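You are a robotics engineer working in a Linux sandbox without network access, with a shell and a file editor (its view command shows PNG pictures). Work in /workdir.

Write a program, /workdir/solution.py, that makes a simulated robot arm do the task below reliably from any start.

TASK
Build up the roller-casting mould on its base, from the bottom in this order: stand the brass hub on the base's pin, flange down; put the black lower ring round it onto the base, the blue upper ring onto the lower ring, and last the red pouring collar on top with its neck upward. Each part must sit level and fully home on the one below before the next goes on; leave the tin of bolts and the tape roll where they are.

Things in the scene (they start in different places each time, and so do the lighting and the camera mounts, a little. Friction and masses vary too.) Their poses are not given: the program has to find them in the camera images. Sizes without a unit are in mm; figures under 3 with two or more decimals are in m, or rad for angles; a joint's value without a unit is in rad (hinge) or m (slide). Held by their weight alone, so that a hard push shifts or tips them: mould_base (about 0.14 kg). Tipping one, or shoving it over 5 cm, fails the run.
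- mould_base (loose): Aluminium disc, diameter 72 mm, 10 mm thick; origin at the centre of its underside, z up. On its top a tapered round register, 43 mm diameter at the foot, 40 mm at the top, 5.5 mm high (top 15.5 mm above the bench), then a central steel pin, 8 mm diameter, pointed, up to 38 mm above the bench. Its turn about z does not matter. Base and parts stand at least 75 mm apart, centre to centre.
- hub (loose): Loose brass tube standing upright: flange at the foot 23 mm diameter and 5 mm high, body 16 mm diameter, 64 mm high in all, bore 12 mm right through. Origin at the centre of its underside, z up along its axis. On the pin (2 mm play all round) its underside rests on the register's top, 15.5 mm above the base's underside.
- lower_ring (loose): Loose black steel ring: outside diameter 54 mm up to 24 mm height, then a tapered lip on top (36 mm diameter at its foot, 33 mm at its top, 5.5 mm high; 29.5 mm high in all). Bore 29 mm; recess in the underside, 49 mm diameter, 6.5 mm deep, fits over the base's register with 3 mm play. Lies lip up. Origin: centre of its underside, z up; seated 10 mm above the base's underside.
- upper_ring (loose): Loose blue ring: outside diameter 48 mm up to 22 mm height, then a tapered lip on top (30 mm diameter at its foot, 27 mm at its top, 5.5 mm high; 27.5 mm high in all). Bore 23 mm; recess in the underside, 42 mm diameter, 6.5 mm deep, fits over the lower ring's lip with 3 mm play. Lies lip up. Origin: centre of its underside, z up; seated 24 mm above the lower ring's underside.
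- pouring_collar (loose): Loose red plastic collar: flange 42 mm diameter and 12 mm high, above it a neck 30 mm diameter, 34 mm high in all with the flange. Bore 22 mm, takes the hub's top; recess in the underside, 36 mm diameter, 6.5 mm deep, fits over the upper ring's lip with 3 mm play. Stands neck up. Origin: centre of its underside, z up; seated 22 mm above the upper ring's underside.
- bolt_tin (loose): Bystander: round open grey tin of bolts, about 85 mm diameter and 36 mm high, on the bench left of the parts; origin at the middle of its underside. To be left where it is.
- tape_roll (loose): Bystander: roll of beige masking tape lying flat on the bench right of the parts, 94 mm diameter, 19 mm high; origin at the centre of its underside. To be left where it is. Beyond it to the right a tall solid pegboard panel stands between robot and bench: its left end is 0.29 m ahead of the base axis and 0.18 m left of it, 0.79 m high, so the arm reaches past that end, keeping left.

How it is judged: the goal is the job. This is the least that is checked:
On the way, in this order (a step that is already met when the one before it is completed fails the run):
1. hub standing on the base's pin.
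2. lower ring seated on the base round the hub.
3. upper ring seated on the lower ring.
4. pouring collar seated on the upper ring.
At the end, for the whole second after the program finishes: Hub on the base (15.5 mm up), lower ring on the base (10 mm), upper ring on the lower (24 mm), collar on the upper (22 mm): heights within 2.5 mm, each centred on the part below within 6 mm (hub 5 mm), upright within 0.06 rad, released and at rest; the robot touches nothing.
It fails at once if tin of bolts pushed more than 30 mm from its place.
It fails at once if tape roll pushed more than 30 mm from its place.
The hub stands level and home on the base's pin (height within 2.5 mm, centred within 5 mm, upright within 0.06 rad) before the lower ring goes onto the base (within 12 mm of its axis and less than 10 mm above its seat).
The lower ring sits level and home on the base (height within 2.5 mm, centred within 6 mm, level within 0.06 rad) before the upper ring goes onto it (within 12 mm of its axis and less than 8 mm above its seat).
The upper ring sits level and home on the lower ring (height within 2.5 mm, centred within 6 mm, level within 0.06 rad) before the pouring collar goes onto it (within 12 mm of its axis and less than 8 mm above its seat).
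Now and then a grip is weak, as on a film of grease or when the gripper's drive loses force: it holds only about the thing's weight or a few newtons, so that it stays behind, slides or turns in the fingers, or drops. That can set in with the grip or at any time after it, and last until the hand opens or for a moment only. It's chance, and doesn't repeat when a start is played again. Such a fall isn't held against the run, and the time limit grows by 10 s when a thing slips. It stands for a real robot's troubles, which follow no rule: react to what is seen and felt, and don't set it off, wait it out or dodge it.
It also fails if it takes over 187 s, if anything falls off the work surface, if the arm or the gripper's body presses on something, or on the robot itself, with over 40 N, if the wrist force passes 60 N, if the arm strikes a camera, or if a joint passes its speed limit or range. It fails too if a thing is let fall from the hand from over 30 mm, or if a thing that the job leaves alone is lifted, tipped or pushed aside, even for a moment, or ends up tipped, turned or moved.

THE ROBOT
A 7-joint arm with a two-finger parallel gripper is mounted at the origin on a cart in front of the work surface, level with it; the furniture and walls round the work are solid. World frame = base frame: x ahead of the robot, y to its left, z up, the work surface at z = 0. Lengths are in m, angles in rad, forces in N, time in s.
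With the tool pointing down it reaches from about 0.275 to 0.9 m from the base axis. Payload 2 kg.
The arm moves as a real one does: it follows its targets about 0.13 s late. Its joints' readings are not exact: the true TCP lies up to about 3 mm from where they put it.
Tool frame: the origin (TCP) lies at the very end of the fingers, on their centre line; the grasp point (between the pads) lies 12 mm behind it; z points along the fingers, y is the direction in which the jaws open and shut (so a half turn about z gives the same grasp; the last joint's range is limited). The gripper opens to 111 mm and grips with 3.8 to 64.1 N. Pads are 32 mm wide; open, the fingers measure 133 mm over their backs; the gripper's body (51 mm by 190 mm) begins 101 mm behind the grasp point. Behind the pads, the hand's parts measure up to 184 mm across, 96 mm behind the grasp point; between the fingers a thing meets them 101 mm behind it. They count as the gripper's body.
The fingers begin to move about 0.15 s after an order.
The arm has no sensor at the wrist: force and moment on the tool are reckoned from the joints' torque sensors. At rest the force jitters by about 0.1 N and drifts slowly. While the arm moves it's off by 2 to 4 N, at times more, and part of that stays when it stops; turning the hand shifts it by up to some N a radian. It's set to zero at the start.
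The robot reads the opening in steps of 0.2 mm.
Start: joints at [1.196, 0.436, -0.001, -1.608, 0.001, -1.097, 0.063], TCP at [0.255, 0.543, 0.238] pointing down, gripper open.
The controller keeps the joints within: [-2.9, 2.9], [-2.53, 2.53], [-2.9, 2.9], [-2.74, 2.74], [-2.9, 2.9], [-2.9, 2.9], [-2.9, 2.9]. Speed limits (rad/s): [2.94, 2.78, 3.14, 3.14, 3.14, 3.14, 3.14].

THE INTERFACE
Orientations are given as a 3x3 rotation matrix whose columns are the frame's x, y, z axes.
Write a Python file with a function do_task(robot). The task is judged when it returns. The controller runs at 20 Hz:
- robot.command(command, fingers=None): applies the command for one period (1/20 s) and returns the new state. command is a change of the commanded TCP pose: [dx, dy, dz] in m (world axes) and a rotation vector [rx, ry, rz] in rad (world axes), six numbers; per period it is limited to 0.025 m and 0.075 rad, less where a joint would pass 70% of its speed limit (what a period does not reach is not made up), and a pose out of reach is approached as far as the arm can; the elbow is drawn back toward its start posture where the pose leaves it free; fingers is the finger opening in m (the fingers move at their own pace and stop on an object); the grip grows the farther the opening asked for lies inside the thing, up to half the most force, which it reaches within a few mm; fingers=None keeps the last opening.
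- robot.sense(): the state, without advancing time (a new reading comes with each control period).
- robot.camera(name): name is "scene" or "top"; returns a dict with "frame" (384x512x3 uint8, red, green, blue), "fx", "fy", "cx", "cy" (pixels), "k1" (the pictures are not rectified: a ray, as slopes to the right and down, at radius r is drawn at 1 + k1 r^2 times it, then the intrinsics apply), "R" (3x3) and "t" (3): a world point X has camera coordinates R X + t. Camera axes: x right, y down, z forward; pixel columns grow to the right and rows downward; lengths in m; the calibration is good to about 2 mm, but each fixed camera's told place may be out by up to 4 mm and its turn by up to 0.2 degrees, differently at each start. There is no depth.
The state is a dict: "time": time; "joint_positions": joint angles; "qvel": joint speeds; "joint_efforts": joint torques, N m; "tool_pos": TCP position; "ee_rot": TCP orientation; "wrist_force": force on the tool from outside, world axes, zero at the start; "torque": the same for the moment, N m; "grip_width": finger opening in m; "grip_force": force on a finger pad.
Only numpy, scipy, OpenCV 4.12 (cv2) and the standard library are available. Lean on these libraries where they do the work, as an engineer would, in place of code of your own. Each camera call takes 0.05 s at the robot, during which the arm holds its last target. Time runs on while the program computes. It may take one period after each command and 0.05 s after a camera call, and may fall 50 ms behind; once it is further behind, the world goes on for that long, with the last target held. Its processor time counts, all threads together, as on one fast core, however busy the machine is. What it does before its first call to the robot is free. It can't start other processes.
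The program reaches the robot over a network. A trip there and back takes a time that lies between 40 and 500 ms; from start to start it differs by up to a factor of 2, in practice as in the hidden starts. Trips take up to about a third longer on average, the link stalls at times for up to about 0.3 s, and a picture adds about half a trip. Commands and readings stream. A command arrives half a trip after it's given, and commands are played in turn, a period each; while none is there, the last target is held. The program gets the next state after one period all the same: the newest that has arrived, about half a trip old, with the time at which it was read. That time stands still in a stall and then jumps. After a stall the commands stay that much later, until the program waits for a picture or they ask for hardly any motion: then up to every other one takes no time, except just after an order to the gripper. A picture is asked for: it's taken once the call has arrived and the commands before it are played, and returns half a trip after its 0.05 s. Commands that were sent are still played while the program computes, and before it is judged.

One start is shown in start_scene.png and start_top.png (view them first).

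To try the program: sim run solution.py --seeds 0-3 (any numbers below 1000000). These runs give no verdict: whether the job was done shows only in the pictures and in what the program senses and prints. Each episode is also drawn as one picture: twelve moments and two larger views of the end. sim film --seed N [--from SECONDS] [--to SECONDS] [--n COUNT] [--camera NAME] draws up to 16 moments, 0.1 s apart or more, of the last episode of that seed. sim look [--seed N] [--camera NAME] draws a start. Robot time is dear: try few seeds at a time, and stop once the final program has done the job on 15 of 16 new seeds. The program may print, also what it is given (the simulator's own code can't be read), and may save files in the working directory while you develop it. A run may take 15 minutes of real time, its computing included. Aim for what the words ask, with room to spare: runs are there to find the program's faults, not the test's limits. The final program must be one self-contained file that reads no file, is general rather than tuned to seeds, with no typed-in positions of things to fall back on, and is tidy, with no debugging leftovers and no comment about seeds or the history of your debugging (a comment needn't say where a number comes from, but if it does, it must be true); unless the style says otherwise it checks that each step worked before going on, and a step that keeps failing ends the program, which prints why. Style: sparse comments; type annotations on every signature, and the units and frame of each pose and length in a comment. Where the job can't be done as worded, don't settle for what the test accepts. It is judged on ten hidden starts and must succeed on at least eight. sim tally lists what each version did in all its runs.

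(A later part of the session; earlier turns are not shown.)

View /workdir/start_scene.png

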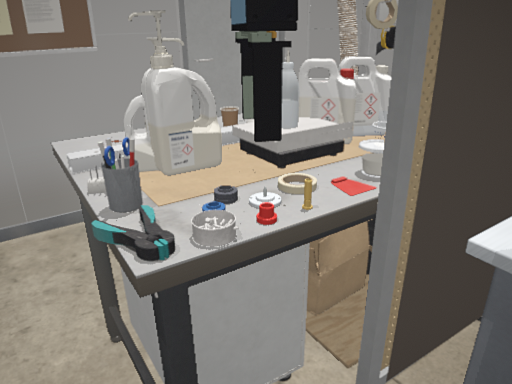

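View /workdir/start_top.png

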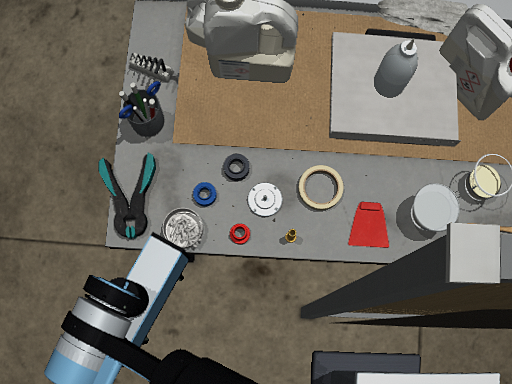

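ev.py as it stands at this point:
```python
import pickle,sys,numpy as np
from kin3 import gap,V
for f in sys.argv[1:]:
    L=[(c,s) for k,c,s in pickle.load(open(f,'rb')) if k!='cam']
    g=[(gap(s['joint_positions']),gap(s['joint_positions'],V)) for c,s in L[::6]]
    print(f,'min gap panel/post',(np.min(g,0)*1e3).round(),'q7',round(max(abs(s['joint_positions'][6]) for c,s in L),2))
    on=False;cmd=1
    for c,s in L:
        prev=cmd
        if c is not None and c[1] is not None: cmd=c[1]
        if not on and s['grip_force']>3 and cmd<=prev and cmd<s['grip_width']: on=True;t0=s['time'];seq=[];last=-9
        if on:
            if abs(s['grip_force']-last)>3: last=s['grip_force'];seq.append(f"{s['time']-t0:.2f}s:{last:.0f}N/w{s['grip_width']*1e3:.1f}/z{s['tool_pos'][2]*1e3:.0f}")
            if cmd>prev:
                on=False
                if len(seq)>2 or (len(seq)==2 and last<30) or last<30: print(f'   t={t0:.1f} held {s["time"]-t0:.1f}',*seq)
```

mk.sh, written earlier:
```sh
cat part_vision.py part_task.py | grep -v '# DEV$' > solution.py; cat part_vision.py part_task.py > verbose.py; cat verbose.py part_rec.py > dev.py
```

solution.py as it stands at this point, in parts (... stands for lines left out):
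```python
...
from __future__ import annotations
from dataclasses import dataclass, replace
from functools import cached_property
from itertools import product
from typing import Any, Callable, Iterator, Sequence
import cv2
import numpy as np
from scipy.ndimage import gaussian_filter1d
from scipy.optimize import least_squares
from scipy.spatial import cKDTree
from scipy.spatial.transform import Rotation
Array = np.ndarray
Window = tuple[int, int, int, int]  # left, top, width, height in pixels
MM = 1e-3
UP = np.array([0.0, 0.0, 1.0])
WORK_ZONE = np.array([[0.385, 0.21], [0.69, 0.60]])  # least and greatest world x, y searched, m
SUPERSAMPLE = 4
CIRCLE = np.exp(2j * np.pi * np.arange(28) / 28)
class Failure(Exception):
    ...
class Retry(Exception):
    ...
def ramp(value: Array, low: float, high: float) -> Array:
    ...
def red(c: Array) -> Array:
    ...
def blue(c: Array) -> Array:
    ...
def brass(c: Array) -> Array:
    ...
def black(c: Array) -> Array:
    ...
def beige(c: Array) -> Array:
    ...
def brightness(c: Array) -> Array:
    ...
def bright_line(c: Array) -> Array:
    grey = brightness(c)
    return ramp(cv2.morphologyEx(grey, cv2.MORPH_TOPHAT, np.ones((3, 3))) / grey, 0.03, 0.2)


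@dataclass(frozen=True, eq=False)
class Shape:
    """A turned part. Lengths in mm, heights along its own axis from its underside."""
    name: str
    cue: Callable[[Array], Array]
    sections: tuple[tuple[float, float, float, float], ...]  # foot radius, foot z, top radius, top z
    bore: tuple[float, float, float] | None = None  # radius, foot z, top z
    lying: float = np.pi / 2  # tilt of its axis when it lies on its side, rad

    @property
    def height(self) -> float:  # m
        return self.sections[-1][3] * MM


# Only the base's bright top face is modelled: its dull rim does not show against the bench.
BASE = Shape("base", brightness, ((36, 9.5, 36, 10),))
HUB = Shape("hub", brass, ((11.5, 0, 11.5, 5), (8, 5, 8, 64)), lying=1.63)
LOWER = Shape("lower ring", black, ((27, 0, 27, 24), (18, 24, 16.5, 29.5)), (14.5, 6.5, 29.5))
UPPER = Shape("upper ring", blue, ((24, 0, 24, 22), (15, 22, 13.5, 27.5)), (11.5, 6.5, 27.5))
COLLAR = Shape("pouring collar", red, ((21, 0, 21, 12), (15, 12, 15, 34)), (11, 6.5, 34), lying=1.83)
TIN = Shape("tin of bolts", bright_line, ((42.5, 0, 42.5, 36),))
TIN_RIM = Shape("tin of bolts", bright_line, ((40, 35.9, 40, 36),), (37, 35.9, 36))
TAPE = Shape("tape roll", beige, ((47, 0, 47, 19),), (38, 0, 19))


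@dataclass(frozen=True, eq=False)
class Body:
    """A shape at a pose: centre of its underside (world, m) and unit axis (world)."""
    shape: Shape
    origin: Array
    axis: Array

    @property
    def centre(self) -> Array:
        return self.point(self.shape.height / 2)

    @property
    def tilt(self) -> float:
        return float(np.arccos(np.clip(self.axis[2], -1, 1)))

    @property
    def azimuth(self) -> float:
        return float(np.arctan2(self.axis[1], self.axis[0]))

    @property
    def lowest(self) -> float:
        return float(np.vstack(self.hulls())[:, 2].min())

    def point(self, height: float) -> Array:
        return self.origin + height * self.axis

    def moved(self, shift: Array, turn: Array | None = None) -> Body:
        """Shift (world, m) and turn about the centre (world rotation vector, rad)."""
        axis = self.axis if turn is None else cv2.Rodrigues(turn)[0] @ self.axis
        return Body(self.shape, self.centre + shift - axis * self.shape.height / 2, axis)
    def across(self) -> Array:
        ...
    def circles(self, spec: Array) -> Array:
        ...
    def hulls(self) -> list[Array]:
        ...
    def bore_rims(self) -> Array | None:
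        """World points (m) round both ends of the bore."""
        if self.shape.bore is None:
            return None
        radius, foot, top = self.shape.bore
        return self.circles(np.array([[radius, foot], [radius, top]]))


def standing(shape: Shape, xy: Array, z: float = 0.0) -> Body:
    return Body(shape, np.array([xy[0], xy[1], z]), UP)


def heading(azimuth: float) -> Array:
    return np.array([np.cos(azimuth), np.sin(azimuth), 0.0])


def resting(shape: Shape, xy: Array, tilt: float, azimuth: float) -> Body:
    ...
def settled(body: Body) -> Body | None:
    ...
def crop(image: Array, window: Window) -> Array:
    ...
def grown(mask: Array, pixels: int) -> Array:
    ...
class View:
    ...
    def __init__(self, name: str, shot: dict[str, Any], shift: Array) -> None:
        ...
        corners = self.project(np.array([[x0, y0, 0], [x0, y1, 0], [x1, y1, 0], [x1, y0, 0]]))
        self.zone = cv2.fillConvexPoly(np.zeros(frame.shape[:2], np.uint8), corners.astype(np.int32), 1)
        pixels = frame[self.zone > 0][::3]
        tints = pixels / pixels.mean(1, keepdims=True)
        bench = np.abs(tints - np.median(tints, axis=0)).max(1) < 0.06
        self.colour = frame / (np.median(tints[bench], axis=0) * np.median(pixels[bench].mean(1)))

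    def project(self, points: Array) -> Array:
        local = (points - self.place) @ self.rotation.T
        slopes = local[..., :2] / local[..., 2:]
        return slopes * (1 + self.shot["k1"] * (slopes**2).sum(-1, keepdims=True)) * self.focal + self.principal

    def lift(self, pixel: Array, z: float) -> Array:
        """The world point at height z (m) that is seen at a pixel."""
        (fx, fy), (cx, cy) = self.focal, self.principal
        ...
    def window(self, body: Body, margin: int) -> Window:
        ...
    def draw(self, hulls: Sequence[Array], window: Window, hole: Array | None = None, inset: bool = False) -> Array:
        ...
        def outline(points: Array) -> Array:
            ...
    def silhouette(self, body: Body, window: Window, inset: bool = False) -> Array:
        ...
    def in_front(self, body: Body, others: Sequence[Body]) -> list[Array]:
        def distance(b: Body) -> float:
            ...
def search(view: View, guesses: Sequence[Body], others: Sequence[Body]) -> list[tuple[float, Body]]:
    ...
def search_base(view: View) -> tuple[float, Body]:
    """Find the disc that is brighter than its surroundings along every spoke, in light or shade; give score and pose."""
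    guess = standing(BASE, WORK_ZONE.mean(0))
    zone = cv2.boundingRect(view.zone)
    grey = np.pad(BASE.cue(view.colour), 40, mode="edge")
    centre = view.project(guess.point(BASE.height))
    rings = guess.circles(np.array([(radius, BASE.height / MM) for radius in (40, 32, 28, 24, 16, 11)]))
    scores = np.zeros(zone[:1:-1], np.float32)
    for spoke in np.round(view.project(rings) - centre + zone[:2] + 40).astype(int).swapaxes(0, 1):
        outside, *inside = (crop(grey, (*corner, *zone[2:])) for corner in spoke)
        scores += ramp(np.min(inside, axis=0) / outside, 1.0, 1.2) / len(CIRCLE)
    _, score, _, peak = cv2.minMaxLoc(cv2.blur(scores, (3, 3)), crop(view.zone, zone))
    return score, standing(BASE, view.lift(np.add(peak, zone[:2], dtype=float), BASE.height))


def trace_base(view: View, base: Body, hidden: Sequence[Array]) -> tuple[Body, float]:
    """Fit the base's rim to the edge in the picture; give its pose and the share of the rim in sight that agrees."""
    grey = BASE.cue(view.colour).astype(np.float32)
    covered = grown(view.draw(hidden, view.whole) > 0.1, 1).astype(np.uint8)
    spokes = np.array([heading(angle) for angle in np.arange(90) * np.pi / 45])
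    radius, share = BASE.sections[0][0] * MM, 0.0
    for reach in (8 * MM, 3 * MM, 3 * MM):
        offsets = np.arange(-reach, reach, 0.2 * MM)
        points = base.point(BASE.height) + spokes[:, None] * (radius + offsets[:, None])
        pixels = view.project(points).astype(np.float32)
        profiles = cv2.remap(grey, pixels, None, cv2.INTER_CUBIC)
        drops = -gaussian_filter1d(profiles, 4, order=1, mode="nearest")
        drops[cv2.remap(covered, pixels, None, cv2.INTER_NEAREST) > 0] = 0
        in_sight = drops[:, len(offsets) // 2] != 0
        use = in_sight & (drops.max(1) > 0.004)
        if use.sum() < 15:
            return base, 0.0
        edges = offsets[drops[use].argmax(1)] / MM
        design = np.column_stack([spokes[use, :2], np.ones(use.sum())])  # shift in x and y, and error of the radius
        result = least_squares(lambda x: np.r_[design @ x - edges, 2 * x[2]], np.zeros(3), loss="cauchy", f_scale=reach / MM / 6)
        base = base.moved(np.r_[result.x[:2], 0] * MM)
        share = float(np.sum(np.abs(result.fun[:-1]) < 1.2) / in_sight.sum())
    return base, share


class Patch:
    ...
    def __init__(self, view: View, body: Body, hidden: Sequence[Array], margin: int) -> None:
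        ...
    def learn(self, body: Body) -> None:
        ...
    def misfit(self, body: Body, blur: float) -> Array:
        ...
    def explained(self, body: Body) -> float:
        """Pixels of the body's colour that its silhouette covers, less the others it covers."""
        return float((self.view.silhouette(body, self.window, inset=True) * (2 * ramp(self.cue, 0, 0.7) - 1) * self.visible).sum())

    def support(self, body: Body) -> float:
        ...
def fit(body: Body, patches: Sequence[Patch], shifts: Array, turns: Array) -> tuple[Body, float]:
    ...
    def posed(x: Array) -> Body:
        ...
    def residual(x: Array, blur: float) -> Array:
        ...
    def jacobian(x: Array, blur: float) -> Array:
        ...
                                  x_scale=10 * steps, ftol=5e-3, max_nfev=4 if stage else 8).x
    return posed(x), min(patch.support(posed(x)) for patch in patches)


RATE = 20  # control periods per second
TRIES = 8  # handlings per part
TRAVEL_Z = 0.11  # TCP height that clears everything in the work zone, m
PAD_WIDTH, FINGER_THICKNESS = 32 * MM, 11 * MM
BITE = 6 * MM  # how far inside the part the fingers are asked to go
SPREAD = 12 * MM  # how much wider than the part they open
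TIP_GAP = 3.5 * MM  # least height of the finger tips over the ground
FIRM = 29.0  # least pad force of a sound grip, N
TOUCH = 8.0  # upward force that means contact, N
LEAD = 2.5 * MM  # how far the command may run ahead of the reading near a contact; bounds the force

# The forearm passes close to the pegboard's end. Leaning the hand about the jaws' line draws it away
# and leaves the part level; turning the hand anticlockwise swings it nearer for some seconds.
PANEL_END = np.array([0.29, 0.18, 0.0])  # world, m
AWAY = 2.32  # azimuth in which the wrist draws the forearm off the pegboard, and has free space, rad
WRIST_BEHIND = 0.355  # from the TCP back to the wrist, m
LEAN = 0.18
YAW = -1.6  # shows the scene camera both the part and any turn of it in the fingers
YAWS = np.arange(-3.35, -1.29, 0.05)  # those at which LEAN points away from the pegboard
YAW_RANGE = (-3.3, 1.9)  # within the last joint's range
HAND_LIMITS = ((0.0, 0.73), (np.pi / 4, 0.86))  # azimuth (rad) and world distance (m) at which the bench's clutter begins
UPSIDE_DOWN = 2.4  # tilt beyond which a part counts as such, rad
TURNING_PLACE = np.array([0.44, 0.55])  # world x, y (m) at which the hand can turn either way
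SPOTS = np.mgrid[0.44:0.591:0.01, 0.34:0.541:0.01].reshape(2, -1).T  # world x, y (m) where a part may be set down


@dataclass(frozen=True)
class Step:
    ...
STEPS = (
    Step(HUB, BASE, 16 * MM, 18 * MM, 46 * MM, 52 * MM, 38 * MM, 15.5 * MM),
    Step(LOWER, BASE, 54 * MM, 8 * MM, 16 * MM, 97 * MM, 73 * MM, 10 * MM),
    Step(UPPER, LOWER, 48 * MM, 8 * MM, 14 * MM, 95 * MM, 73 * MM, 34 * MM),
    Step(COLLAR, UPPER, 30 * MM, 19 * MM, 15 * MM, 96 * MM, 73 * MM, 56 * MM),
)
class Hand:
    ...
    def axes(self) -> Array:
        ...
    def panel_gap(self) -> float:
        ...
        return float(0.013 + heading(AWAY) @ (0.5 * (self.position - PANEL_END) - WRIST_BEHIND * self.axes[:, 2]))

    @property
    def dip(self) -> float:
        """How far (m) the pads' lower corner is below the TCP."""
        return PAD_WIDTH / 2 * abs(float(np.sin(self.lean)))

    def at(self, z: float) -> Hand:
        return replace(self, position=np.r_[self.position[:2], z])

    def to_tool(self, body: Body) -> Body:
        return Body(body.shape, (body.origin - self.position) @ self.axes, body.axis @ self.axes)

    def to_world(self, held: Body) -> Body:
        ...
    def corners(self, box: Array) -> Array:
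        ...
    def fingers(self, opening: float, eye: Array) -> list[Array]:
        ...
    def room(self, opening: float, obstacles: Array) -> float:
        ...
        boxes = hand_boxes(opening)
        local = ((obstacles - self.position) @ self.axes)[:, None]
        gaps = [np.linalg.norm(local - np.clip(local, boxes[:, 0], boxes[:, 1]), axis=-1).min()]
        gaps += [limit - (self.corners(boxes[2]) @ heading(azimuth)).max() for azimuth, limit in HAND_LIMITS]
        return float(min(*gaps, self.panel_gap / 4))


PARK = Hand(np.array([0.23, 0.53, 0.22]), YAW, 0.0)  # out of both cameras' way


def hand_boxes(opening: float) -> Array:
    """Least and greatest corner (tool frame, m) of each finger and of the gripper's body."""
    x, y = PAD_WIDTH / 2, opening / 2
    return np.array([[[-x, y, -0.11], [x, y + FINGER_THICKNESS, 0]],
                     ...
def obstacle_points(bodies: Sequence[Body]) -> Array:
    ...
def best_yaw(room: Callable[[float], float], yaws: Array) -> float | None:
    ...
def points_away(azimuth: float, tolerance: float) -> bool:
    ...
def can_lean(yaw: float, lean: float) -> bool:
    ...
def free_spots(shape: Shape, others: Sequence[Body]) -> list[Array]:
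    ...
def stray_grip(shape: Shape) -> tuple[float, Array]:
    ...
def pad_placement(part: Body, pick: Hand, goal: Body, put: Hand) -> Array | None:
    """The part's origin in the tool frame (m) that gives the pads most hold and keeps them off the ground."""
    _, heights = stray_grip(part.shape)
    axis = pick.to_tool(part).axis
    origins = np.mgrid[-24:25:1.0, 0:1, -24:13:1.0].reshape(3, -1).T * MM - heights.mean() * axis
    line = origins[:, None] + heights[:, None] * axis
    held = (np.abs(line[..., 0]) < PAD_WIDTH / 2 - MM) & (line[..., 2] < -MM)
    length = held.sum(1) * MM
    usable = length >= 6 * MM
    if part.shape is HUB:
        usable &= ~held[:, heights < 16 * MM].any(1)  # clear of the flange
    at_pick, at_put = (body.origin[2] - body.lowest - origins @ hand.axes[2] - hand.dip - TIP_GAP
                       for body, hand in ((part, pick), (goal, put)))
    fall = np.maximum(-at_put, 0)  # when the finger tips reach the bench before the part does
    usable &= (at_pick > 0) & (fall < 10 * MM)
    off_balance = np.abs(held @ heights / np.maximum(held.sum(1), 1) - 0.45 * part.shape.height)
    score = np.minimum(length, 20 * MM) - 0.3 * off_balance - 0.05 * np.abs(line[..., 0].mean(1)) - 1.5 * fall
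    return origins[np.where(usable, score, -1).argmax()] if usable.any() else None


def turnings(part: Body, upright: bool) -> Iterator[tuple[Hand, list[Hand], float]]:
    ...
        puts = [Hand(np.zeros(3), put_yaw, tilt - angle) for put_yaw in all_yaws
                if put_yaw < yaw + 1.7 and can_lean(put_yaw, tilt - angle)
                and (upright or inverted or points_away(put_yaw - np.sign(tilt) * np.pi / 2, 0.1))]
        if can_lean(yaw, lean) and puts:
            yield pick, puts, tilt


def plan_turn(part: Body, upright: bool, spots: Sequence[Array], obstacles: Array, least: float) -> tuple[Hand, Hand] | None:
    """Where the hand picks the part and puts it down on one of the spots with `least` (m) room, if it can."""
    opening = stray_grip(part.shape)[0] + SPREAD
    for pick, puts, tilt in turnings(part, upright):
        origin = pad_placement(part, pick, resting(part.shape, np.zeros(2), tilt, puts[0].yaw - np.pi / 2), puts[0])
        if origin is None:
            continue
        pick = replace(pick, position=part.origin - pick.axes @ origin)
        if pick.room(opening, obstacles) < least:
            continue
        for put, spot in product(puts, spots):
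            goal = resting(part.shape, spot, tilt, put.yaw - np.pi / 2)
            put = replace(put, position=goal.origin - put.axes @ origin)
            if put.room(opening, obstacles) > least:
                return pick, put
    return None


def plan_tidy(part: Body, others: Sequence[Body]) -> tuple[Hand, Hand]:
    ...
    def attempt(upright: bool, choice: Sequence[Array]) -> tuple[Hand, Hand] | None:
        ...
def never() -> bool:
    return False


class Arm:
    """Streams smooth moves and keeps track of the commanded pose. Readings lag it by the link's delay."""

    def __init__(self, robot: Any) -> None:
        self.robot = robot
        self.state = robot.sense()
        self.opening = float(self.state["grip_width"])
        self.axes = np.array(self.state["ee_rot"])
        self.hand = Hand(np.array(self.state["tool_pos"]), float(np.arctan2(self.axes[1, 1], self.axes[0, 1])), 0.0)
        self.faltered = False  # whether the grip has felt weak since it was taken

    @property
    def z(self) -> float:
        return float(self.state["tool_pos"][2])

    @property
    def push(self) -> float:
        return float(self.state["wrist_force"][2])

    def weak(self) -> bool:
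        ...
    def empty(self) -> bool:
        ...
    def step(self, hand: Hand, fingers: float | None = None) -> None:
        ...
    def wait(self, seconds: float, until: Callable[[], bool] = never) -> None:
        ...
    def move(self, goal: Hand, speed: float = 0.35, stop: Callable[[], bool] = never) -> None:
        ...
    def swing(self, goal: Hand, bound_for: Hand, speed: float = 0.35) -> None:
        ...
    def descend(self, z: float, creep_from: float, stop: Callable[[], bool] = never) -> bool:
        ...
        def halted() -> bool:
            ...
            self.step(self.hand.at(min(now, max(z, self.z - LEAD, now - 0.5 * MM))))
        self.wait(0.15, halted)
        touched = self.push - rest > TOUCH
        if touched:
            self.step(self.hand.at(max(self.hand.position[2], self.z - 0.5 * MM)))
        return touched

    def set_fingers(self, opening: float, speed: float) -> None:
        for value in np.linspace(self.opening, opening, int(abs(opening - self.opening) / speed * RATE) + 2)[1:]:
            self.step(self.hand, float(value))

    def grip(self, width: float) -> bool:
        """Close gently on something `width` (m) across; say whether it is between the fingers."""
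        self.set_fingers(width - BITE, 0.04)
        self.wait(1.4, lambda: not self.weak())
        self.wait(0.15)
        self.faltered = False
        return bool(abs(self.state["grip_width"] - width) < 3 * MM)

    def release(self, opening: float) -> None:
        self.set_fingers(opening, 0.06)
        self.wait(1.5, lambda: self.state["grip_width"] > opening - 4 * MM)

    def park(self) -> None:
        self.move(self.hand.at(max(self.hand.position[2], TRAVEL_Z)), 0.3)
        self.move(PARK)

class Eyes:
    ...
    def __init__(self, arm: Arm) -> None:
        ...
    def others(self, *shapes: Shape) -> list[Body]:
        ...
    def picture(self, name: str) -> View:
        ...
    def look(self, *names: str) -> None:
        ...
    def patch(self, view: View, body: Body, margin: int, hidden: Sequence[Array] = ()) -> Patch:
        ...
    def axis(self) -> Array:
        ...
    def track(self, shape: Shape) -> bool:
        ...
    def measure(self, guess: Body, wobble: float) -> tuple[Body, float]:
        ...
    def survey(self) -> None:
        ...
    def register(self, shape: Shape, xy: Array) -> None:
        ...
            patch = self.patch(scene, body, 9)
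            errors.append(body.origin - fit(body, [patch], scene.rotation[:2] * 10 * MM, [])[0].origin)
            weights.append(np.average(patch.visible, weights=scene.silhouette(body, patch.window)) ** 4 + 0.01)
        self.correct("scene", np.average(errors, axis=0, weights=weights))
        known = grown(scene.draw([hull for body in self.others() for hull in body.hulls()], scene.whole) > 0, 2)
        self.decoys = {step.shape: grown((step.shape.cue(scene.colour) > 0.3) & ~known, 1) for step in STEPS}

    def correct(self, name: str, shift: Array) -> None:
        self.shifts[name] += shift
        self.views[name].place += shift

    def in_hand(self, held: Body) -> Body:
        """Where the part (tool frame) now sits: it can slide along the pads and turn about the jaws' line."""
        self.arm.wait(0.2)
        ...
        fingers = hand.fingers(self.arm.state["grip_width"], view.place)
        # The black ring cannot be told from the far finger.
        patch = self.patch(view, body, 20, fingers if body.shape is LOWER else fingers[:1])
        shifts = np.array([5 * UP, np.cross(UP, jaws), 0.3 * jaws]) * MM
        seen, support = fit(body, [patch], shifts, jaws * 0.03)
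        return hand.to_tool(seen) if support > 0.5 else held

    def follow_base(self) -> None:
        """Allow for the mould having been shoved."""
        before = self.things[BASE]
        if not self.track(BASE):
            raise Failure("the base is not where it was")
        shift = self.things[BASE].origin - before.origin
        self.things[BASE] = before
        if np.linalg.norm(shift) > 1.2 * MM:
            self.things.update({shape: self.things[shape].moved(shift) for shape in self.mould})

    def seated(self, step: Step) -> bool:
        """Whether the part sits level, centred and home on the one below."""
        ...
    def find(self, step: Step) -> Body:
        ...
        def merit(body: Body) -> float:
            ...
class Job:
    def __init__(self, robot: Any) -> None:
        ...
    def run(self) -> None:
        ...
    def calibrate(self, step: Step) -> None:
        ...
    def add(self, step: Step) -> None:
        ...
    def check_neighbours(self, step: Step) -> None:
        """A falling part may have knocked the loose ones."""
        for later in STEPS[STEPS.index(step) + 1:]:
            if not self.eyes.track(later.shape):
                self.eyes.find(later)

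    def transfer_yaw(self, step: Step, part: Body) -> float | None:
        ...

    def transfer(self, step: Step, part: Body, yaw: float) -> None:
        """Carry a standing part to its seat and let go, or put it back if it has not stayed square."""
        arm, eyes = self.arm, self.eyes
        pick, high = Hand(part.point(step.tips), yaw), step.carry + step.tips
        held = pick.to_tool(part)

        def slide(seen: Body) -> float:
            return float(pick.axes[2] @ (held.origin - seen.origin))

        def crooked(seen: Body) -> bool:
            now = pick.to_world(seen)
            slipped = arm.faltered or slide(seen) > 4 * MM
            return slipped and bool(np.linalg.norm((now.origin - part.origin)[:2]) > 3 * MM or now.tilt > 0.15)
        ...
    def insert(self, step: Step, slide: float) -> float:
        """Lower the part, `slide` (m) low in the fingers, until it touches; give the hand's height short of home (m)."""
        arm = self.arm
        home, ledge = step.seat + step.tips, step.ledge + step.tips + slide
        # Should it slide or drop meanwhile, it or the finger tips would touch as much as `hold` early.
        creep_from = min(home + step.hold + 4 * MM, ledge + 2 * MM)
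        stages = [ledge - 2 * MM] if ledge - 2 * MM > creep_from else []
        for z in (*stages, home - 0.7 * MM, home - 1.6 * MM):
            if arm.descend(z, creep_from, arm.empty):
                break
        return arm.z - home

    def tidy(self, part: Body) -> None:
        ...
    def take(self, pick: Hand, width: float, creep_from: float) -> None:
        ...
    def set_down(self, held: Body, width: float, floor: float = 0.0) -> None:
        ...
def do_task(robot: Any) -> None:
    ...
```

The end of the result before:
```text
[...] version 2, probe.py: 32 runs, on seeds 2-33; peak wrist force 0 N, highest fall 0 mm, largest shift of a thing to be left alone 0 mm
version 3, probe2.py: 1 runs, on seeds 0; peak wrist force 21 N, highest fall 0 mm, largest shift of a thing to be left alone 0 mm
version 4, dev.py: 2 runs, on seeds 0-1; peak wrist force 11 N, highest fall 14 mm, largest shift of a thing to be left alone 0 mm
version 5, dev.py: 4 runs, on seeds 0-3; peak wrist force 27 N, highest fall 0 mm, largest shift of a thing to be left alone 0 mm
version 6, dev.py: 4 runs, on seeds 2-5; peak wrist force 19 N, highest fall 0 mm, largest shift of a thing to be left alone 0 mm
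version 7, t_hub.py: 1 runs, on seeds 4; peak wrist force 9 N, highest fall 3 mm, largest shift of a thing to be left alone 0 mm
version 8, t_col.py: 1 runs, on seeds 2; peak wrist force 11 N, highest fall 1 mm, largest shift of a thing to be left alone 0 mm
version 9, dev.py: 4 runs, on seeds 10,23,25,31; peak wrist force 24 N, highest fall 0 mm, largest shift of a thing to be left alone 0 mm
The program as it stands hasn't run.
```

```bash
cd /workdir && cat part_mess.py; tail -30 t_col.py | head -16
```

```text


def _stand(job, step):
    for i in range(4):
        job.eyes.look("top", "scene")
        print('t', job.arm.state['time'])
        part = job.eyes.find(step)
        if part.tilt == 0: print('STANDING'); return
        try: job.tidy(part)
        except Retry as r: print(r)
def _topple(job, az):
    arm=job.arm; p=job.eyes.things[HUB].point(.056); d=heading(az)
    arm.set_fingers(0.,np.inf); h=Hand(p-.03*d,-2.3); arm.move(h.at(.11)); arm.move(h,.15); arm.move(Hand(p+.008*d,-2.3),.04); arm.wait(.5)
def _lay(job, shape, turn):
    e=job.eyes; part=e.things[shape]; o=e.others(shape); g=globals(); old=g['plan_tidy']
    pick=Hand(np.zeros(3),.73,-.85); a=part.tilt
    if a<.1: tilt=-shape.lying; pick=Hand(np.zeros(3),.73,.0)
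    ob=obstacle_points(o)
    for yaw in (.73,.4,1.05):
      pick=Hand(np.zeros(3),yaw,-.85); x,_,z=pick.to_tool(part).axis; ang=np.arctan2(-x,-z)
      tilt=shape.lying; put=Hand(np.zeros(3),-2.4+turn,tilt-ang)
      org=pad_placement(part,pick,resting(shape,np.zeros(2),tilt,put.yaw-np.pi/2),put); pick=replace(pick,position=part.origin-pick.axes@org)
      if pick.room(stray_grip(shape)[0]+SPREAD,ob)<.004: continue
      for spot in free_spots(shape,o):
        put=replace(put,position=resting(shape,spot,tilt,put.yaw-np.pi/2).origin-put.axes@org)
        if put.room(stray_grip(shape)[0]+SPREAD,ob)>.008:
            g['plan_tidy']=lambda *a:(pick,put)
            try: job.tidy(part)
            except Retry as r: print(r)
            g['plan_tidy']=old; return
def do_task(robot):
    job=Job(robot)
    try:
        job.eyes.survey(); job.calibrate(STEPS[-1]); MESS(job)
    except Failure as f: print('Stopped',f)
        put=replace(put,position=resting(shape,spot,tilt,put.yaw-np.pi/2).origin-put.axes@org)
        if put.room(stray_grip(shape)[0]+SPREAD,ob)>.008:
            g['plan_tidy']=lambda *a:(pick,put)
            try: job.tidy(part)
            except Retry as r: print(r)
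            g['plan_tidy']=old; return
def do_task(robot):
    job=Job(robot)
    try:
        job.eyes.survey(); job.calibrate(STEPS[-1]); MESS(job)
    except Failure as f: print('Stopped',f)
def MESS(job):
    _lay(job,COLLAR,0.); _stand(job,STEPS[3]); _lay(job,LOWER,0.); _stand(job,STEPS[1])


_do_task = do_task
```

```bash
cd /workdir && (cat verbose.py; cat <<'E'

_take = Job.take
_dz = [14, 32, 5, 9, 4, 9, 4, 9, 4]
def _t(self, pick, width, creep_from):
    d = _dz.pop(0) * MM if _dz else 0
    print('  STAGED slide', d)
    _take(self, pick.at(pick.position[2] + d), width, creep_from + d)
Job.take = _t
E
cat part_rec.py) > t_slide.py; sim run t_slide.py --seeds 30 > r.txt; grep -vE '^    (tape|tin|pouring collar 0|upper ring 0|hub 0|lower ring 0|base 0)|track (tape|pour|upper|hub|lower)|fit \[' r.txt; python3 ev.py $(grep -o 'data/run.*pkl' r.txt)
```

```text
seed 30: ran (186.86 s, 3.64 s of it while the program computed)
  peaks (forces smoothed over 0.04 s; joint_speed as a share of its limit): {'wrist_N': 24.21, 'joint_speed': 0.36}
  printed:
      track base [-1.2  0.6] 1.0
      yaw -1.7 room 10.3
    top shift [2.1 3.9 0. ]
    scene [[1.5, 2.0], [1.5, 1.1], [1.2, 2.2], [1.5, 2.4]] [1.01 0.62 0.97 0.06]
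    hub 18.8
      yaw -1.6 room 16.1
      STAGED slide 0.014
      in hand 24.9 [  1.1   0.1 -13.5] 0.018 0.97 32.0 False
    The hub slipped as it was lifted.
      track base [0. 0.] 1.0
      SEATED? hub [ 1.1 -0.7 -1.4] 0.138 0.0
    hub 35.9
      yaw -1.6 room 16.2
      STAGED slide 0.032
      in hand 42.0 [  2.1   0.2 -31.5] 0.017 0.98 32.0 False
    The hub slipped as it was lifted.
      track base [ 0. -0.] 1.0
      SEATED? hub [ 2.7 -1.8 -2.8] 0.132 0.0
    hub 51.5
      yaw -1.6 room 16.2
      STAGED slide 0.005
      in hand 58.2 [ 1.   0.1 -5.3] 0.017 1.0 32.0 False
      in hand 59.8 [-0.2  0.  -6.1] 0.003 0.93 32.0 False
      down 67.7 -0.7 5.2 32.1
      in hand 68.5 [ 1.8  0.1 -5.6] 0.021 0.85 32.1 False
      track base [0. 0.] 1.0
      SEATED? hub [ 1.2  0.9 -0.9] 0.005 0.95
    The hub is seated.
    lower ring 72.3
      yaw -1.6 room 14.2
      STAGED slide 0.009000000000000001
      in hand 79.2 [ 0.1  0.1 -9.7] 0.007 1.0 32.0 False
    The lower ring slipped as it was lifted.
      track base [0. 0.] 1.0
      SEATED? lower ring [-4.8 10.  14.7] 0.138 0.13
    lower ring 90.7
      yaw -1.6 room 14.2
      STAGED slide 0.004
      in hand 98.3 [-0.3  0.  -4.2] 0.023 0.98 32.0 False
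      in hand 100.2 [ 1.5  0.1 -4.3] 0.009 0.97 32.0 False
      down 107.5 -0.7 3.94 32.1
      in hand 108.3 [ 1.1  0.1 -3.4] 0.008 1.0 32.1 False
      track base [0.3 0.1] 0.97
      SEATED? lower ring [ 3.   1.6 -0.4] 0.011 1.0
    The lower ring is seated.
    upper ring 112.2
      yaw -1.6 room 14.3
      STAGED slide 0.009000000000000001
      in hand 118.8 [ 0.4  0.  -8.5] 0.011 0.99 32.0 False
    The upper ring slipped as it was lifted.
      track base [0.4 0.3] 0.97
      SEATED? upper ring [-1.3 -2.4  3.2] 0.163 0.0
    upper ring 130.2
      yaw -1.6 room 14.3
      STAGED slide 0.004
      in hand 137.5 [-0.   0.  -3.9] 0.004 0.98 32.0 False
      in hand 139.0 [ 0.9  0.1 -5.3] 0.013 0.93 32.0 False
      down 145.1 -0.7 4.19 32.1
      in hand 145.9 [ 0.5  0.  -4.1] 0.006 0.99 32.1 False
      track base [0.4 0.2] 0.97
      SEATED? upper ring [-0.5 -0.4 -0.6] 0.04 1.0
    The upper ring is seated.
    pouring collar 149.6
      yaw -1.6 room 24.8
      STAGED slide 0.009000000000000001
      in hand 155.9 [ 0.4  0.1 -9.7] 0.0 0.99 32.0 False
    The pouring collar slipped as it was lifted.
      track base [0.4 0.2] 0.97
      SEATED? pouring collar [-0.1 -0.4 -0.6] 0.151 0.0
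    pouring collar 167.1
      yaw -1.6 room 24.8
      STAGED slide 0.004
      in hand 173.9 [ 0.4  0.1 -4.2] 0.001 0.97 32.0 False
      in hand 175.6 [ 1.5  0.2 -3.7] 0.005 0.98 32.0 False
      down 180.8 -0.7 3.85 32.1
      in hand 181.7 [ 1.5  0.2 -4.7] 0.009 0.95 32.1 False
      track base [0.4 0.2] 0.97
      SEATED? pouring collar [ 0.5  0.2 -0.7] 0.032 0.99
    The pouring collar is seated.
    The mould is built.
    data/run_222769_2601.pkl
seed 30 drawn, picture: /workdir/pics/film_52_30.png
1 run
data/run_222769_2601.pkl min gap panel/post [51. 19.] q7 2.63
```

```bash
cd /workdir && python3 - <<'E'
import re
def sub(path, pairs):
    s=open(path).read()
    for a,b in pairs:
        assert s.count(a)==1,(a,s.count(a))
        s=s.replace(a,b)
    open(path,'w').write(s)
sub('part_task.py',[
('''    def follow_base(self) -> None:
        """Allow for the mould having been shoved."""
        before = self.things[BASE]
        if not self.track(BASE):
            raise Failure("the base is not where it was")
        shift''','''    def follow_base(self) -> bool:
        """Allow for the mould having been shoved; say whether the base is to be seen."""
        before = self.things[BASE]
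        found = self.track(BASE)
        shift'''),
('''for shape in self.mould})

    def seated''','''for shape in self.mould})
        return found

    def seated'''),
('''        """A falling part may have knocked the loose ones."""
''','''        """A falling part may have knocked the mould or the loose parts."""
        if not self.eyes.follow_base():
            raise Failure("the base is not where it was")
'''),
('PAD_WIDTH, FINGER_THICKNESS = 32 * MM, 11 * MM\n','PAD_WIDTH, FINGER_THICKNESS = 32 * MM, 11 * MM  # along tool x and y, m\n'),
('are asked to go\n','are asked to go, m\n'),
('than the part they open\n','than the part they open, m\n'),
('finger tips over the ground\n','finger tips over the bench, m\n'),
('ahead of the reading near a contact; bounds the force\n','ahead of the reading near a contact, m; bounds the force\n'),
('LEAN = 0.18\n','LEAN = 0.18  # rad\n'),
('YAW = -1.6  # shows','YAW = -1.6  # rad; shows'),
('# those at which LEAN points','# rad; those at which LEAN points'),
("# within the last joint's range","# rad; within the last joint's range"),
("HAND_LIMITS = ((0.0, 0.73), (np.pi / 4, 0.86))  # azimuth (rad) and world distance (m) at which the bench's clutter begins",
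 "HAND_LIMITS = ((0.0, 0.73), (np.pi / 4, 0.86))  # azimuth (rad) and world distance (m) at which the clutter begins"),
("# out of both cameras' way","# world, m and rad; out of both cameras' way"),
("gives the pads most hold and keeps them off the ground","gives the pads most hold and keeps them off the bench"),
('def plan_turn(part: Body, upright: bool, spots: Sequence[Array], obstacles: Array, least: float) -> tuple[Hand, Hand] | None:',
 'def plan_turn(part: Body, upright: bool, spots: Sequence[Array], obstacles: Array,\n              least: float) -> tuple[Hand, Hand] | None:'),
('''    def set_fingers(self, opening: float, speed: float) -> None:
''','''    def set_fingers(self, opening: float, speed: float) -> None:
        """Ask for an opening (m), changing it at `speed` (m/s)."""
'''),
('''    def release(self, opening: float) -> None:
''','''    def release(self, opening: float) -> None:
        """Open gently to `opening` (m)."""
'''),
('''    def z(self) -> float:
''','''    def z(self) -> float:  # TCP height as read, world, m
'''),
('''    def push(self) -> float:
''','''    def push(self) -> float:  # upward force on the tool, N
'''),
('''    def at(self, z: float) -> Hand:
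''','''    def at(self, z: float) -> Hand:  # z: world height, m
'''),
('''    def correct(self, name: str, shift: Array) -> None:
''','''    def correct(self, name: str, shift: Array) -> None:  # shift: world, m
'''),
('''        def slide(seen: Body) -> float:
''','''        def slide(seen: Body) -> float:  # toward the bench, m; `seen` and `held` are in the tool frame
'''),
])
sub('part_vision.py',[
('''    def centre(self) -> Array:
''','''    def centre(self) -> Array:  # world, m
'''),
('''    def tilt(self) -> float:
''','''    def tilt(self) -> float:  # from world z, rad
'''),
('''    def azimuth(self) -> float:
''','''    def azimuth(self) -> float:  # of the axis, from world x, rad
'''),
('''    def lowest(self) -> float:
''','''    def lowest(self) -> float:  # world z, m
'''),
('''    def point(self, height: float) -> Array:
''','''    def point(self, height: float) -> Array:  # world, m; `height` along the axis, m
'''),
('''def standing(shape: Shape, xy: Array, z: float = 0.0) -> Body:
''','''def standing(shape: Shape, xy: Array, z: float = 0.0) -> Body:
    """Upright, with the centre of its underside at world xy and z (m)."""
'''),
('''    def project(self, points: Array) -> Array:
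''','''    def project(self, points: Array) -> Array:
        """The pixels at which world points (m) are seen."""
'''),
('"""Find the disc that is brighter than its surroundings along every spoke, in light or shade; give score and pose."""',
 '"""Find the disc that is brighter than its surroundings along every spoke; give its score and pose."""'),
('''        result = least_squares(lambda x: np.r_[design @ x - edges, 2 * x[2]], np.zeros(3), loss="cauchy", f_scale=reach / MM / 6)''',
 '''        result = least_squares(lambda x: np.r_[design @ x - edges, 2 * x[2]], np.zeros(3),
                               loss="cauchy", f_scale=reach / MM / 6)'''),
("# shift in x and y, and error of the radius","# shift in x and y, error of the radius; mm"),
('''        return float((self.view.silhouette(body, self.window, inset=True) * (2 * ramp(self.cue, 0, 0.7) - 1) * self.visible).sum())''',
 '''        covered = self.view.silhouette(body, self.window, inset=True) * self.visible
        return float((covered * (2 * ramp(self.cue, 0, 0.7) - 1)).sum())'''),
])
E
sh mk.sh; awk 'length>120{print FILENAME": "FNR": "length}' solution.py; python3 -m pyflakes solution.py 2>&1 | head; python3 - <<'E'
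import ast,re
src=open('/workdir/solution.py').read(); t=ast.parse(src)
for n in ast.walk(t):
    if isinstance(n,ast.FunctionDef):
        if n.returns is None or any(a.annotation is None and a.arg!='self' for a in n.args.args+([n.args.vararg] if n.args.vararg else [])): print('unannotated',n.name)
names=[n.name for n in ast.walk(t) if isinstance(n,(ast.FunctionDef,ast.ClassDef))]+[x.id for n in t.body if isinstance(n,ast.Assign) for x in ast.walk(n.targets[0]) if isinstance(x,ast.Name)]+[a.asname or a.name for n in t.body if isinstance(n,(ast.Import,ast.ImportFrom)) for a in n.names]
for n in set(names):
    if len(re.findall(r'\b'+n+r'\b',src))<2: print('unused',n)
E
grep -n 'print(\|DEV\|seed\|open(' solution.py
```

```text
solution.py: 992: 121
unused do_task
unused annotations
920:                    print(f"The {name} is not standing free; moving it.")
925:                print(f"The {name} {trouble}.")
929:                print(f"The {name} is seated.")
1045:        print(f"Stopped: {failure}.")
1047:        print("The mould is built.")
```

```bash
cd /workdir && sed -n 992p solution.py && python3 - <<'E'
s=open('part_task.py').read()
a='''"""Lower the part, `slide` (m) low in the fingers, until it touches; give the hand's height short of home (m)."""'''
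b='''"""Lower the part, `slide` (m) low in the fingers, until it touches; give how far (m) short the hand stopped."""'''
assert a in s
open('part_task.py','w').write(s.replace(a,b))
E
sh mk.sh; awk 'length>120{print FILENAME": "FNR": "length}' solution.py; sim run solution.py --seeds 100-103
```

```text
        """Lower the part, `slide` (m) low in the fingers, until it touches; give the hand's height short of home (m)."""
seed 100: ran (89.19 s, 0.68 s of it while the program computed)
  peaks (forces smoothed over 0.04 s; joint_speed as a share of its limit): {'wrist_N': 11.6, 'joint_speed': 0.36}
  printed:
    The hub is seated.
    The lower ring is seated.
    The upper ring is seated.
    The pouring collar is seated.
    The mould is built.
seed 101: ran (100.39 s, 0.67 s of it while the program computed)
  peaks (forces smoothed over 0.04 s; joint_speed as a share of its limit): {'wrist_N': 9.87, 'joint_speed': 0.36}
  printed:
    The hub is seated.
    The lower ring is seated.
    The upper ring is seated.
    The pouring collar is seated.
    The mould is built.
seed 102: ran (92.19 s, 0.74 s of it while the program computed)
  peaks (forces smoothed over 0.04 s; joint_speed as a share of its limit): {'wrist_N': 11.08, 'joint_speed': 0.36}
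  printed:
    The hub is seated.
    The lower ring is seated.
    The upper ring is seated.
    The pouring collar is seated.
    The mould is built.
seed 103: ran (91.44 s, 0.74 s of it while the program computed)
  peaks (forces smoothed over 0.04 s; joint_speed as a share of its limit): {'wrist_N': 8.99, 'joint_speed': 0.35}
  printed:
    The hub is seated.
    The lower ring is seated.
    The upper ring is seated.
    The pouring collar is seated.
    The mould is built.
seed 100 drawn, picture: /workdir/pics/film_56_100.png
seed 101 drawn, picture: /workdir/pics/film_56_101.png
seed 102 drawn, picture: /workdir/pics/film_56_102.png
seed 103 drawn, picture: /workdir/pics/film_56_103.png
4 run
```

```bash
cd /workdir && sim run solution.py --seeds 104-107
```

View /workdir/pics/film_56_101.png

```text
seed 104: ran (118.51 s, 1.27 s of it while the program computed)
  peaks (forces smoothed over 0.04 s; joint_speed as a share of its limit): {'wrist_N': 10.81, 'joint_speed': 0.35}
  printed:
    The hub slipped as it was lifted.
    The hub is seated.
    The lower ring is seated.
    The upper ring is seated.
    The pouring collar is seated.
    The mould is built.
seed 105: ran (94.33 s, 0.67 s of it while the program computed)
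  peaks (forces smoothed over 0.04 s; joint_speed as a share of its limit): {'wrist_N': 11.14, 'joint_speed': 0.36}
  printed:
    The hub is seated.
    The lower ring is seated.
    The upper ring is seated.
    The pouring collar is seated.
    The mould is built.
seed 106: ran (103.48 s, 0.65 s of it while the program computed)
  peaks (forces smoothed over 0.04 s; joint_speed as a share of its limit): {'wrist_N': 10.3, 'joint_speed': 0.36}
  printed:
    The hub is seated.
    The lower ring is seated.
    The upper ring is seated.
    The pouring collar is seated.
    The mould is built.
seed 107: ran (130.17 s, 0.62 s of it while the program computed)
  peaks (forces smoothed over 0.04 s; joint_speed as a share of its limit): {'wrist_N': 16.28, 'joint_speed': 0.36}
  printed:
    The hub is seated.
    The lower ring is seated.
    The upper ring is seated.
    The pouring collar is seated.
    The mould is built.
seed 104 drawn, picture: /workdir/pics/film_60_104.png
seed 105 drawn, picture: /workdir/pics/film_60_105.png
seed 106 drawn, picture: /workdir/pics/film_60_106.png
seed 107 drawn, picture: /workdir/pics/film_60_107.png
4 run
```

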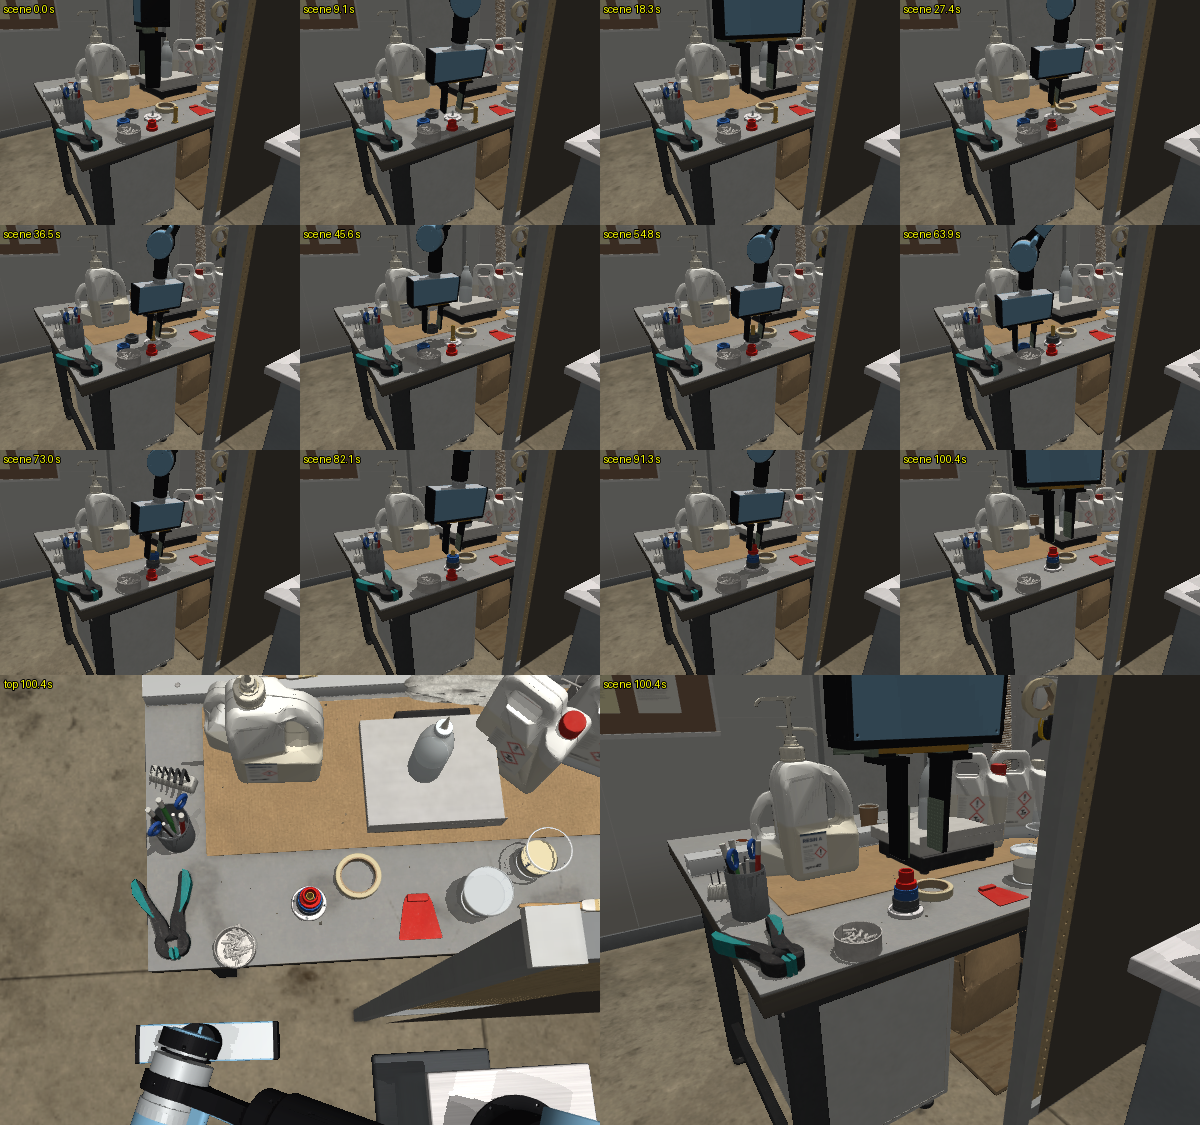

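```bash
cd /workdir && sim run solution.py --seeds 108-111
```

```text
seed 108: ran (115.5 s, 1.39 s of it while the program computed)
  peaks (forces smoothed over 0.04 s; joint_speed as a share of its limit): {'wrist_N': 10.11, 'joint_speed': 0.36}
  printed:
    The hub is seated.
    The lower ring is seated.
    The upper ring is seated.
    The pouring collar slipped as it was lifted.
    The pouring collar is seated.
    The mould is built.
seed 109: ran (100.37 s, 0.83 s of it while the program computed)
  peaks (forces smoothed over 0.04 s; joint_speed as a share of its limit): {'wrist_N': 13.72, 'joint_speed': 0.36}
  printed:
    The hub is seated.
    The lower ring is seated.
    The upper ring is seated.
    The pouring collar is seated.
    The mould is built.
seed 110: ran (100.52 s, 0.62 s of it while the program computed)
  peaks (forces smoothed over 0.04 s; joint_speed as a share of its limit): {'wrist_N': 13.11, 'joint_speed': 0.35}
  printed:
    The hub is seated.
    The lower ring is seated.
    The upper ring is seated.
    The pouring collar is seated.
    The mould is built.
seed 111: ran (102.46 s, 0.6 s of it while the program computed)
  peaks (forces smoothed over 0.04 s; joint_speed as a share of its limit): {'wrist_N': 23.46, 'joint_speed': 0.36}
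  printed:
    The hub is seated.
    The lower ring is seated.
    The upper ring is seated.
    The pouring collar is seated.
    The mould is built.
seed 108 drawn, picture: /workdir/pics/film_64_108.png
seed 109 drawn, picture: /workdir/pics/film_64_109.png
seed 110 drawn, picture: /workdir/pics/film_64_110.png
seed 111 drawn, picture: /workdir/pics/film_64_111.png
4 run
```

```bash
cd /workdir && sim run solution.py --seeds 112-115; sim tally | tail -4
```

```text
seed 112: ran (100.7 s, 0.62 s of it while the program computed)
  peaks (forces smoothed over 0.04 s; joint_speed as a share of its limit): {'wrist_N': 14.49, 'joint_speed': 0.36}
  printed:
    The hub is seated.
    The lower ring is seated.
    The upper ring is seated.
    The pouring collar is seated.
    The mould is built.
seed 113: ran (103.64 s, 0.74 s of it while the program computed)
  peaks (forces smoothed over 0.04 s; joint_speed as a share of its limit): {'wrist_N': 11.64, 'joint_speed': 0.35}
  printed:
    The hub is seated.
    The lower ring is seated.
    The upper ring is seated.
    The pouring collar is seated.
    The mould is built.
seed 114: ran (95.64 s, 0.65 s of it while the program computed)
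  peaks (forces smoothed over 0.04 s; joint_speed as a share of its limit): {'wrist_N': 14.2, 'joint_speed': 0.35}
  printed:
    The hub is seated.
    The lower ring is seated.
    The upper ring is seated.
    The pouring collar is seated.
    The mould is built.
seed 115: ran (92.62 s, 0.98 s of it while the program computed)
  peaks (forces smoothed over 0.04 s; joint_speed as a share of its limit): {'wrist_N': 10.4, 'joint_speed': 0.36}
  printed:
    The hub is seated.
    The lower ring is seated.
    The upper ring is seated.
    The pouring collar is seated.
    The mould is built.
seed 112 drawn, picture: /workdir/pics/film_68_112.png
seed 113 drawn, picture: /workdir/pics/film_68_113.png
seed 114 drawn, picture: /workdir/pics/film_68_114.png
seed 115 drawn, picture: /workdir/pics/film_68_115.png
4 run
version 8, t_col.py: 1 runs, on seeds 2; peak wrist force 11 N, highest fall 1 mm, largest shift of a thing to be left alone 0 mm
version 9, dev.py: 4 runs, on seeds 10,23,25,31; peak wrist force 24 N, highest fall 0 mm, largest shift of a thing to be left alone 0 mm
version 10, t_slide.py: 1 runs, on seeds 30; peak wrist force 24 N, highest fall 0 mm, largest shift of a thing to be left alone 0 mm
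version 11, solution.py as it stands: 16 runs, on seeds 100-115; peak wrist force 24 N, highest fall 0 mm, largest shift of a thing to be left alone 0 mm
```

```bash
cd /workdir && python3 - <<'E'
import cv2,glob,numpy as np
tiles=[]
for s in range(100,116):
    im=cv2.imread(glob.glob(f'pics/film_*_{s}.png')[0])
    sc=im[675:,600:]; sub=sc[170:300,230:378].astype(int)
    m=((sub[...,0]>sub[...,2]*1.7)&(sub[...,0]>sub[...,1]*1.25)&(sub[...,0]>35)); m[:15]=0
    n,l,st,c=cv2.connectedComponentsWithStats(m.astype(np.uint8)); k=1+st[1:,4].argmax(); x,y=int(c[k,0])+230,int(c[k,1])+170
    t=cv2.resize(sc[y-36:y+36,x-32:x+32],None,fx=4.5,fy=4.5,interpolation=cv2.INTER_CUBIC)
    t=(255*(t/255.)**.7).astype(np.uint8); cv2.putText(t,str(s),(4,18),0,.6,(0,255,255),2); tiles.append(t)
cv2.imwrite('ends.png',np.vstack([np.hstack(tiles[i:i+4]) for i in range(0,16,4)]))
E
```

View /workdir/ends.png

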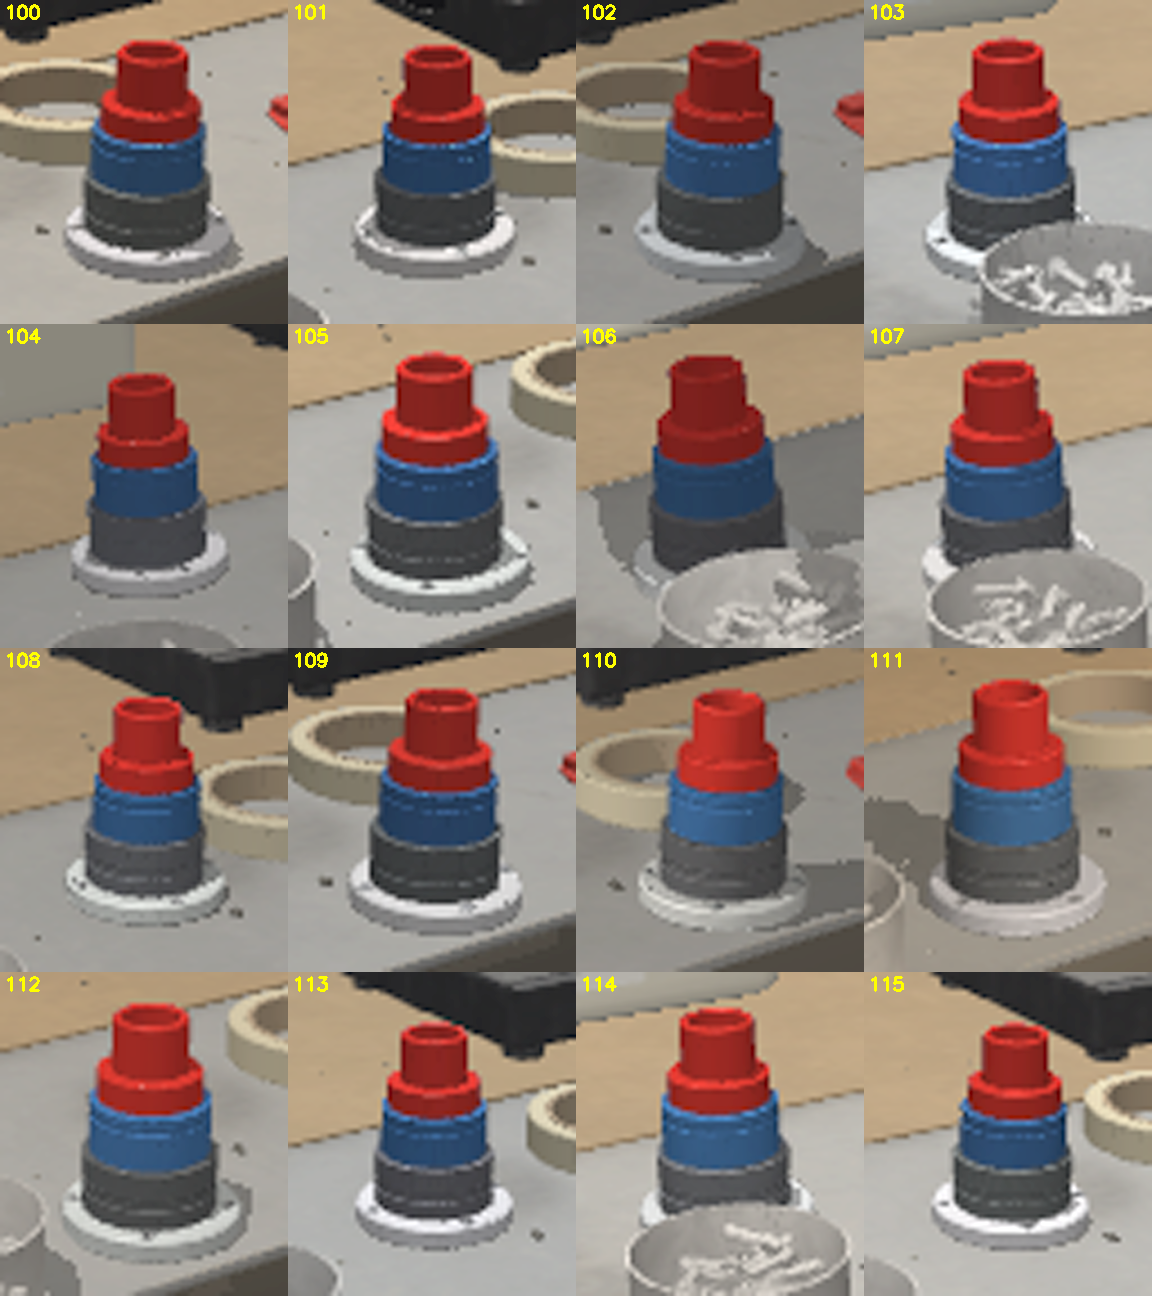

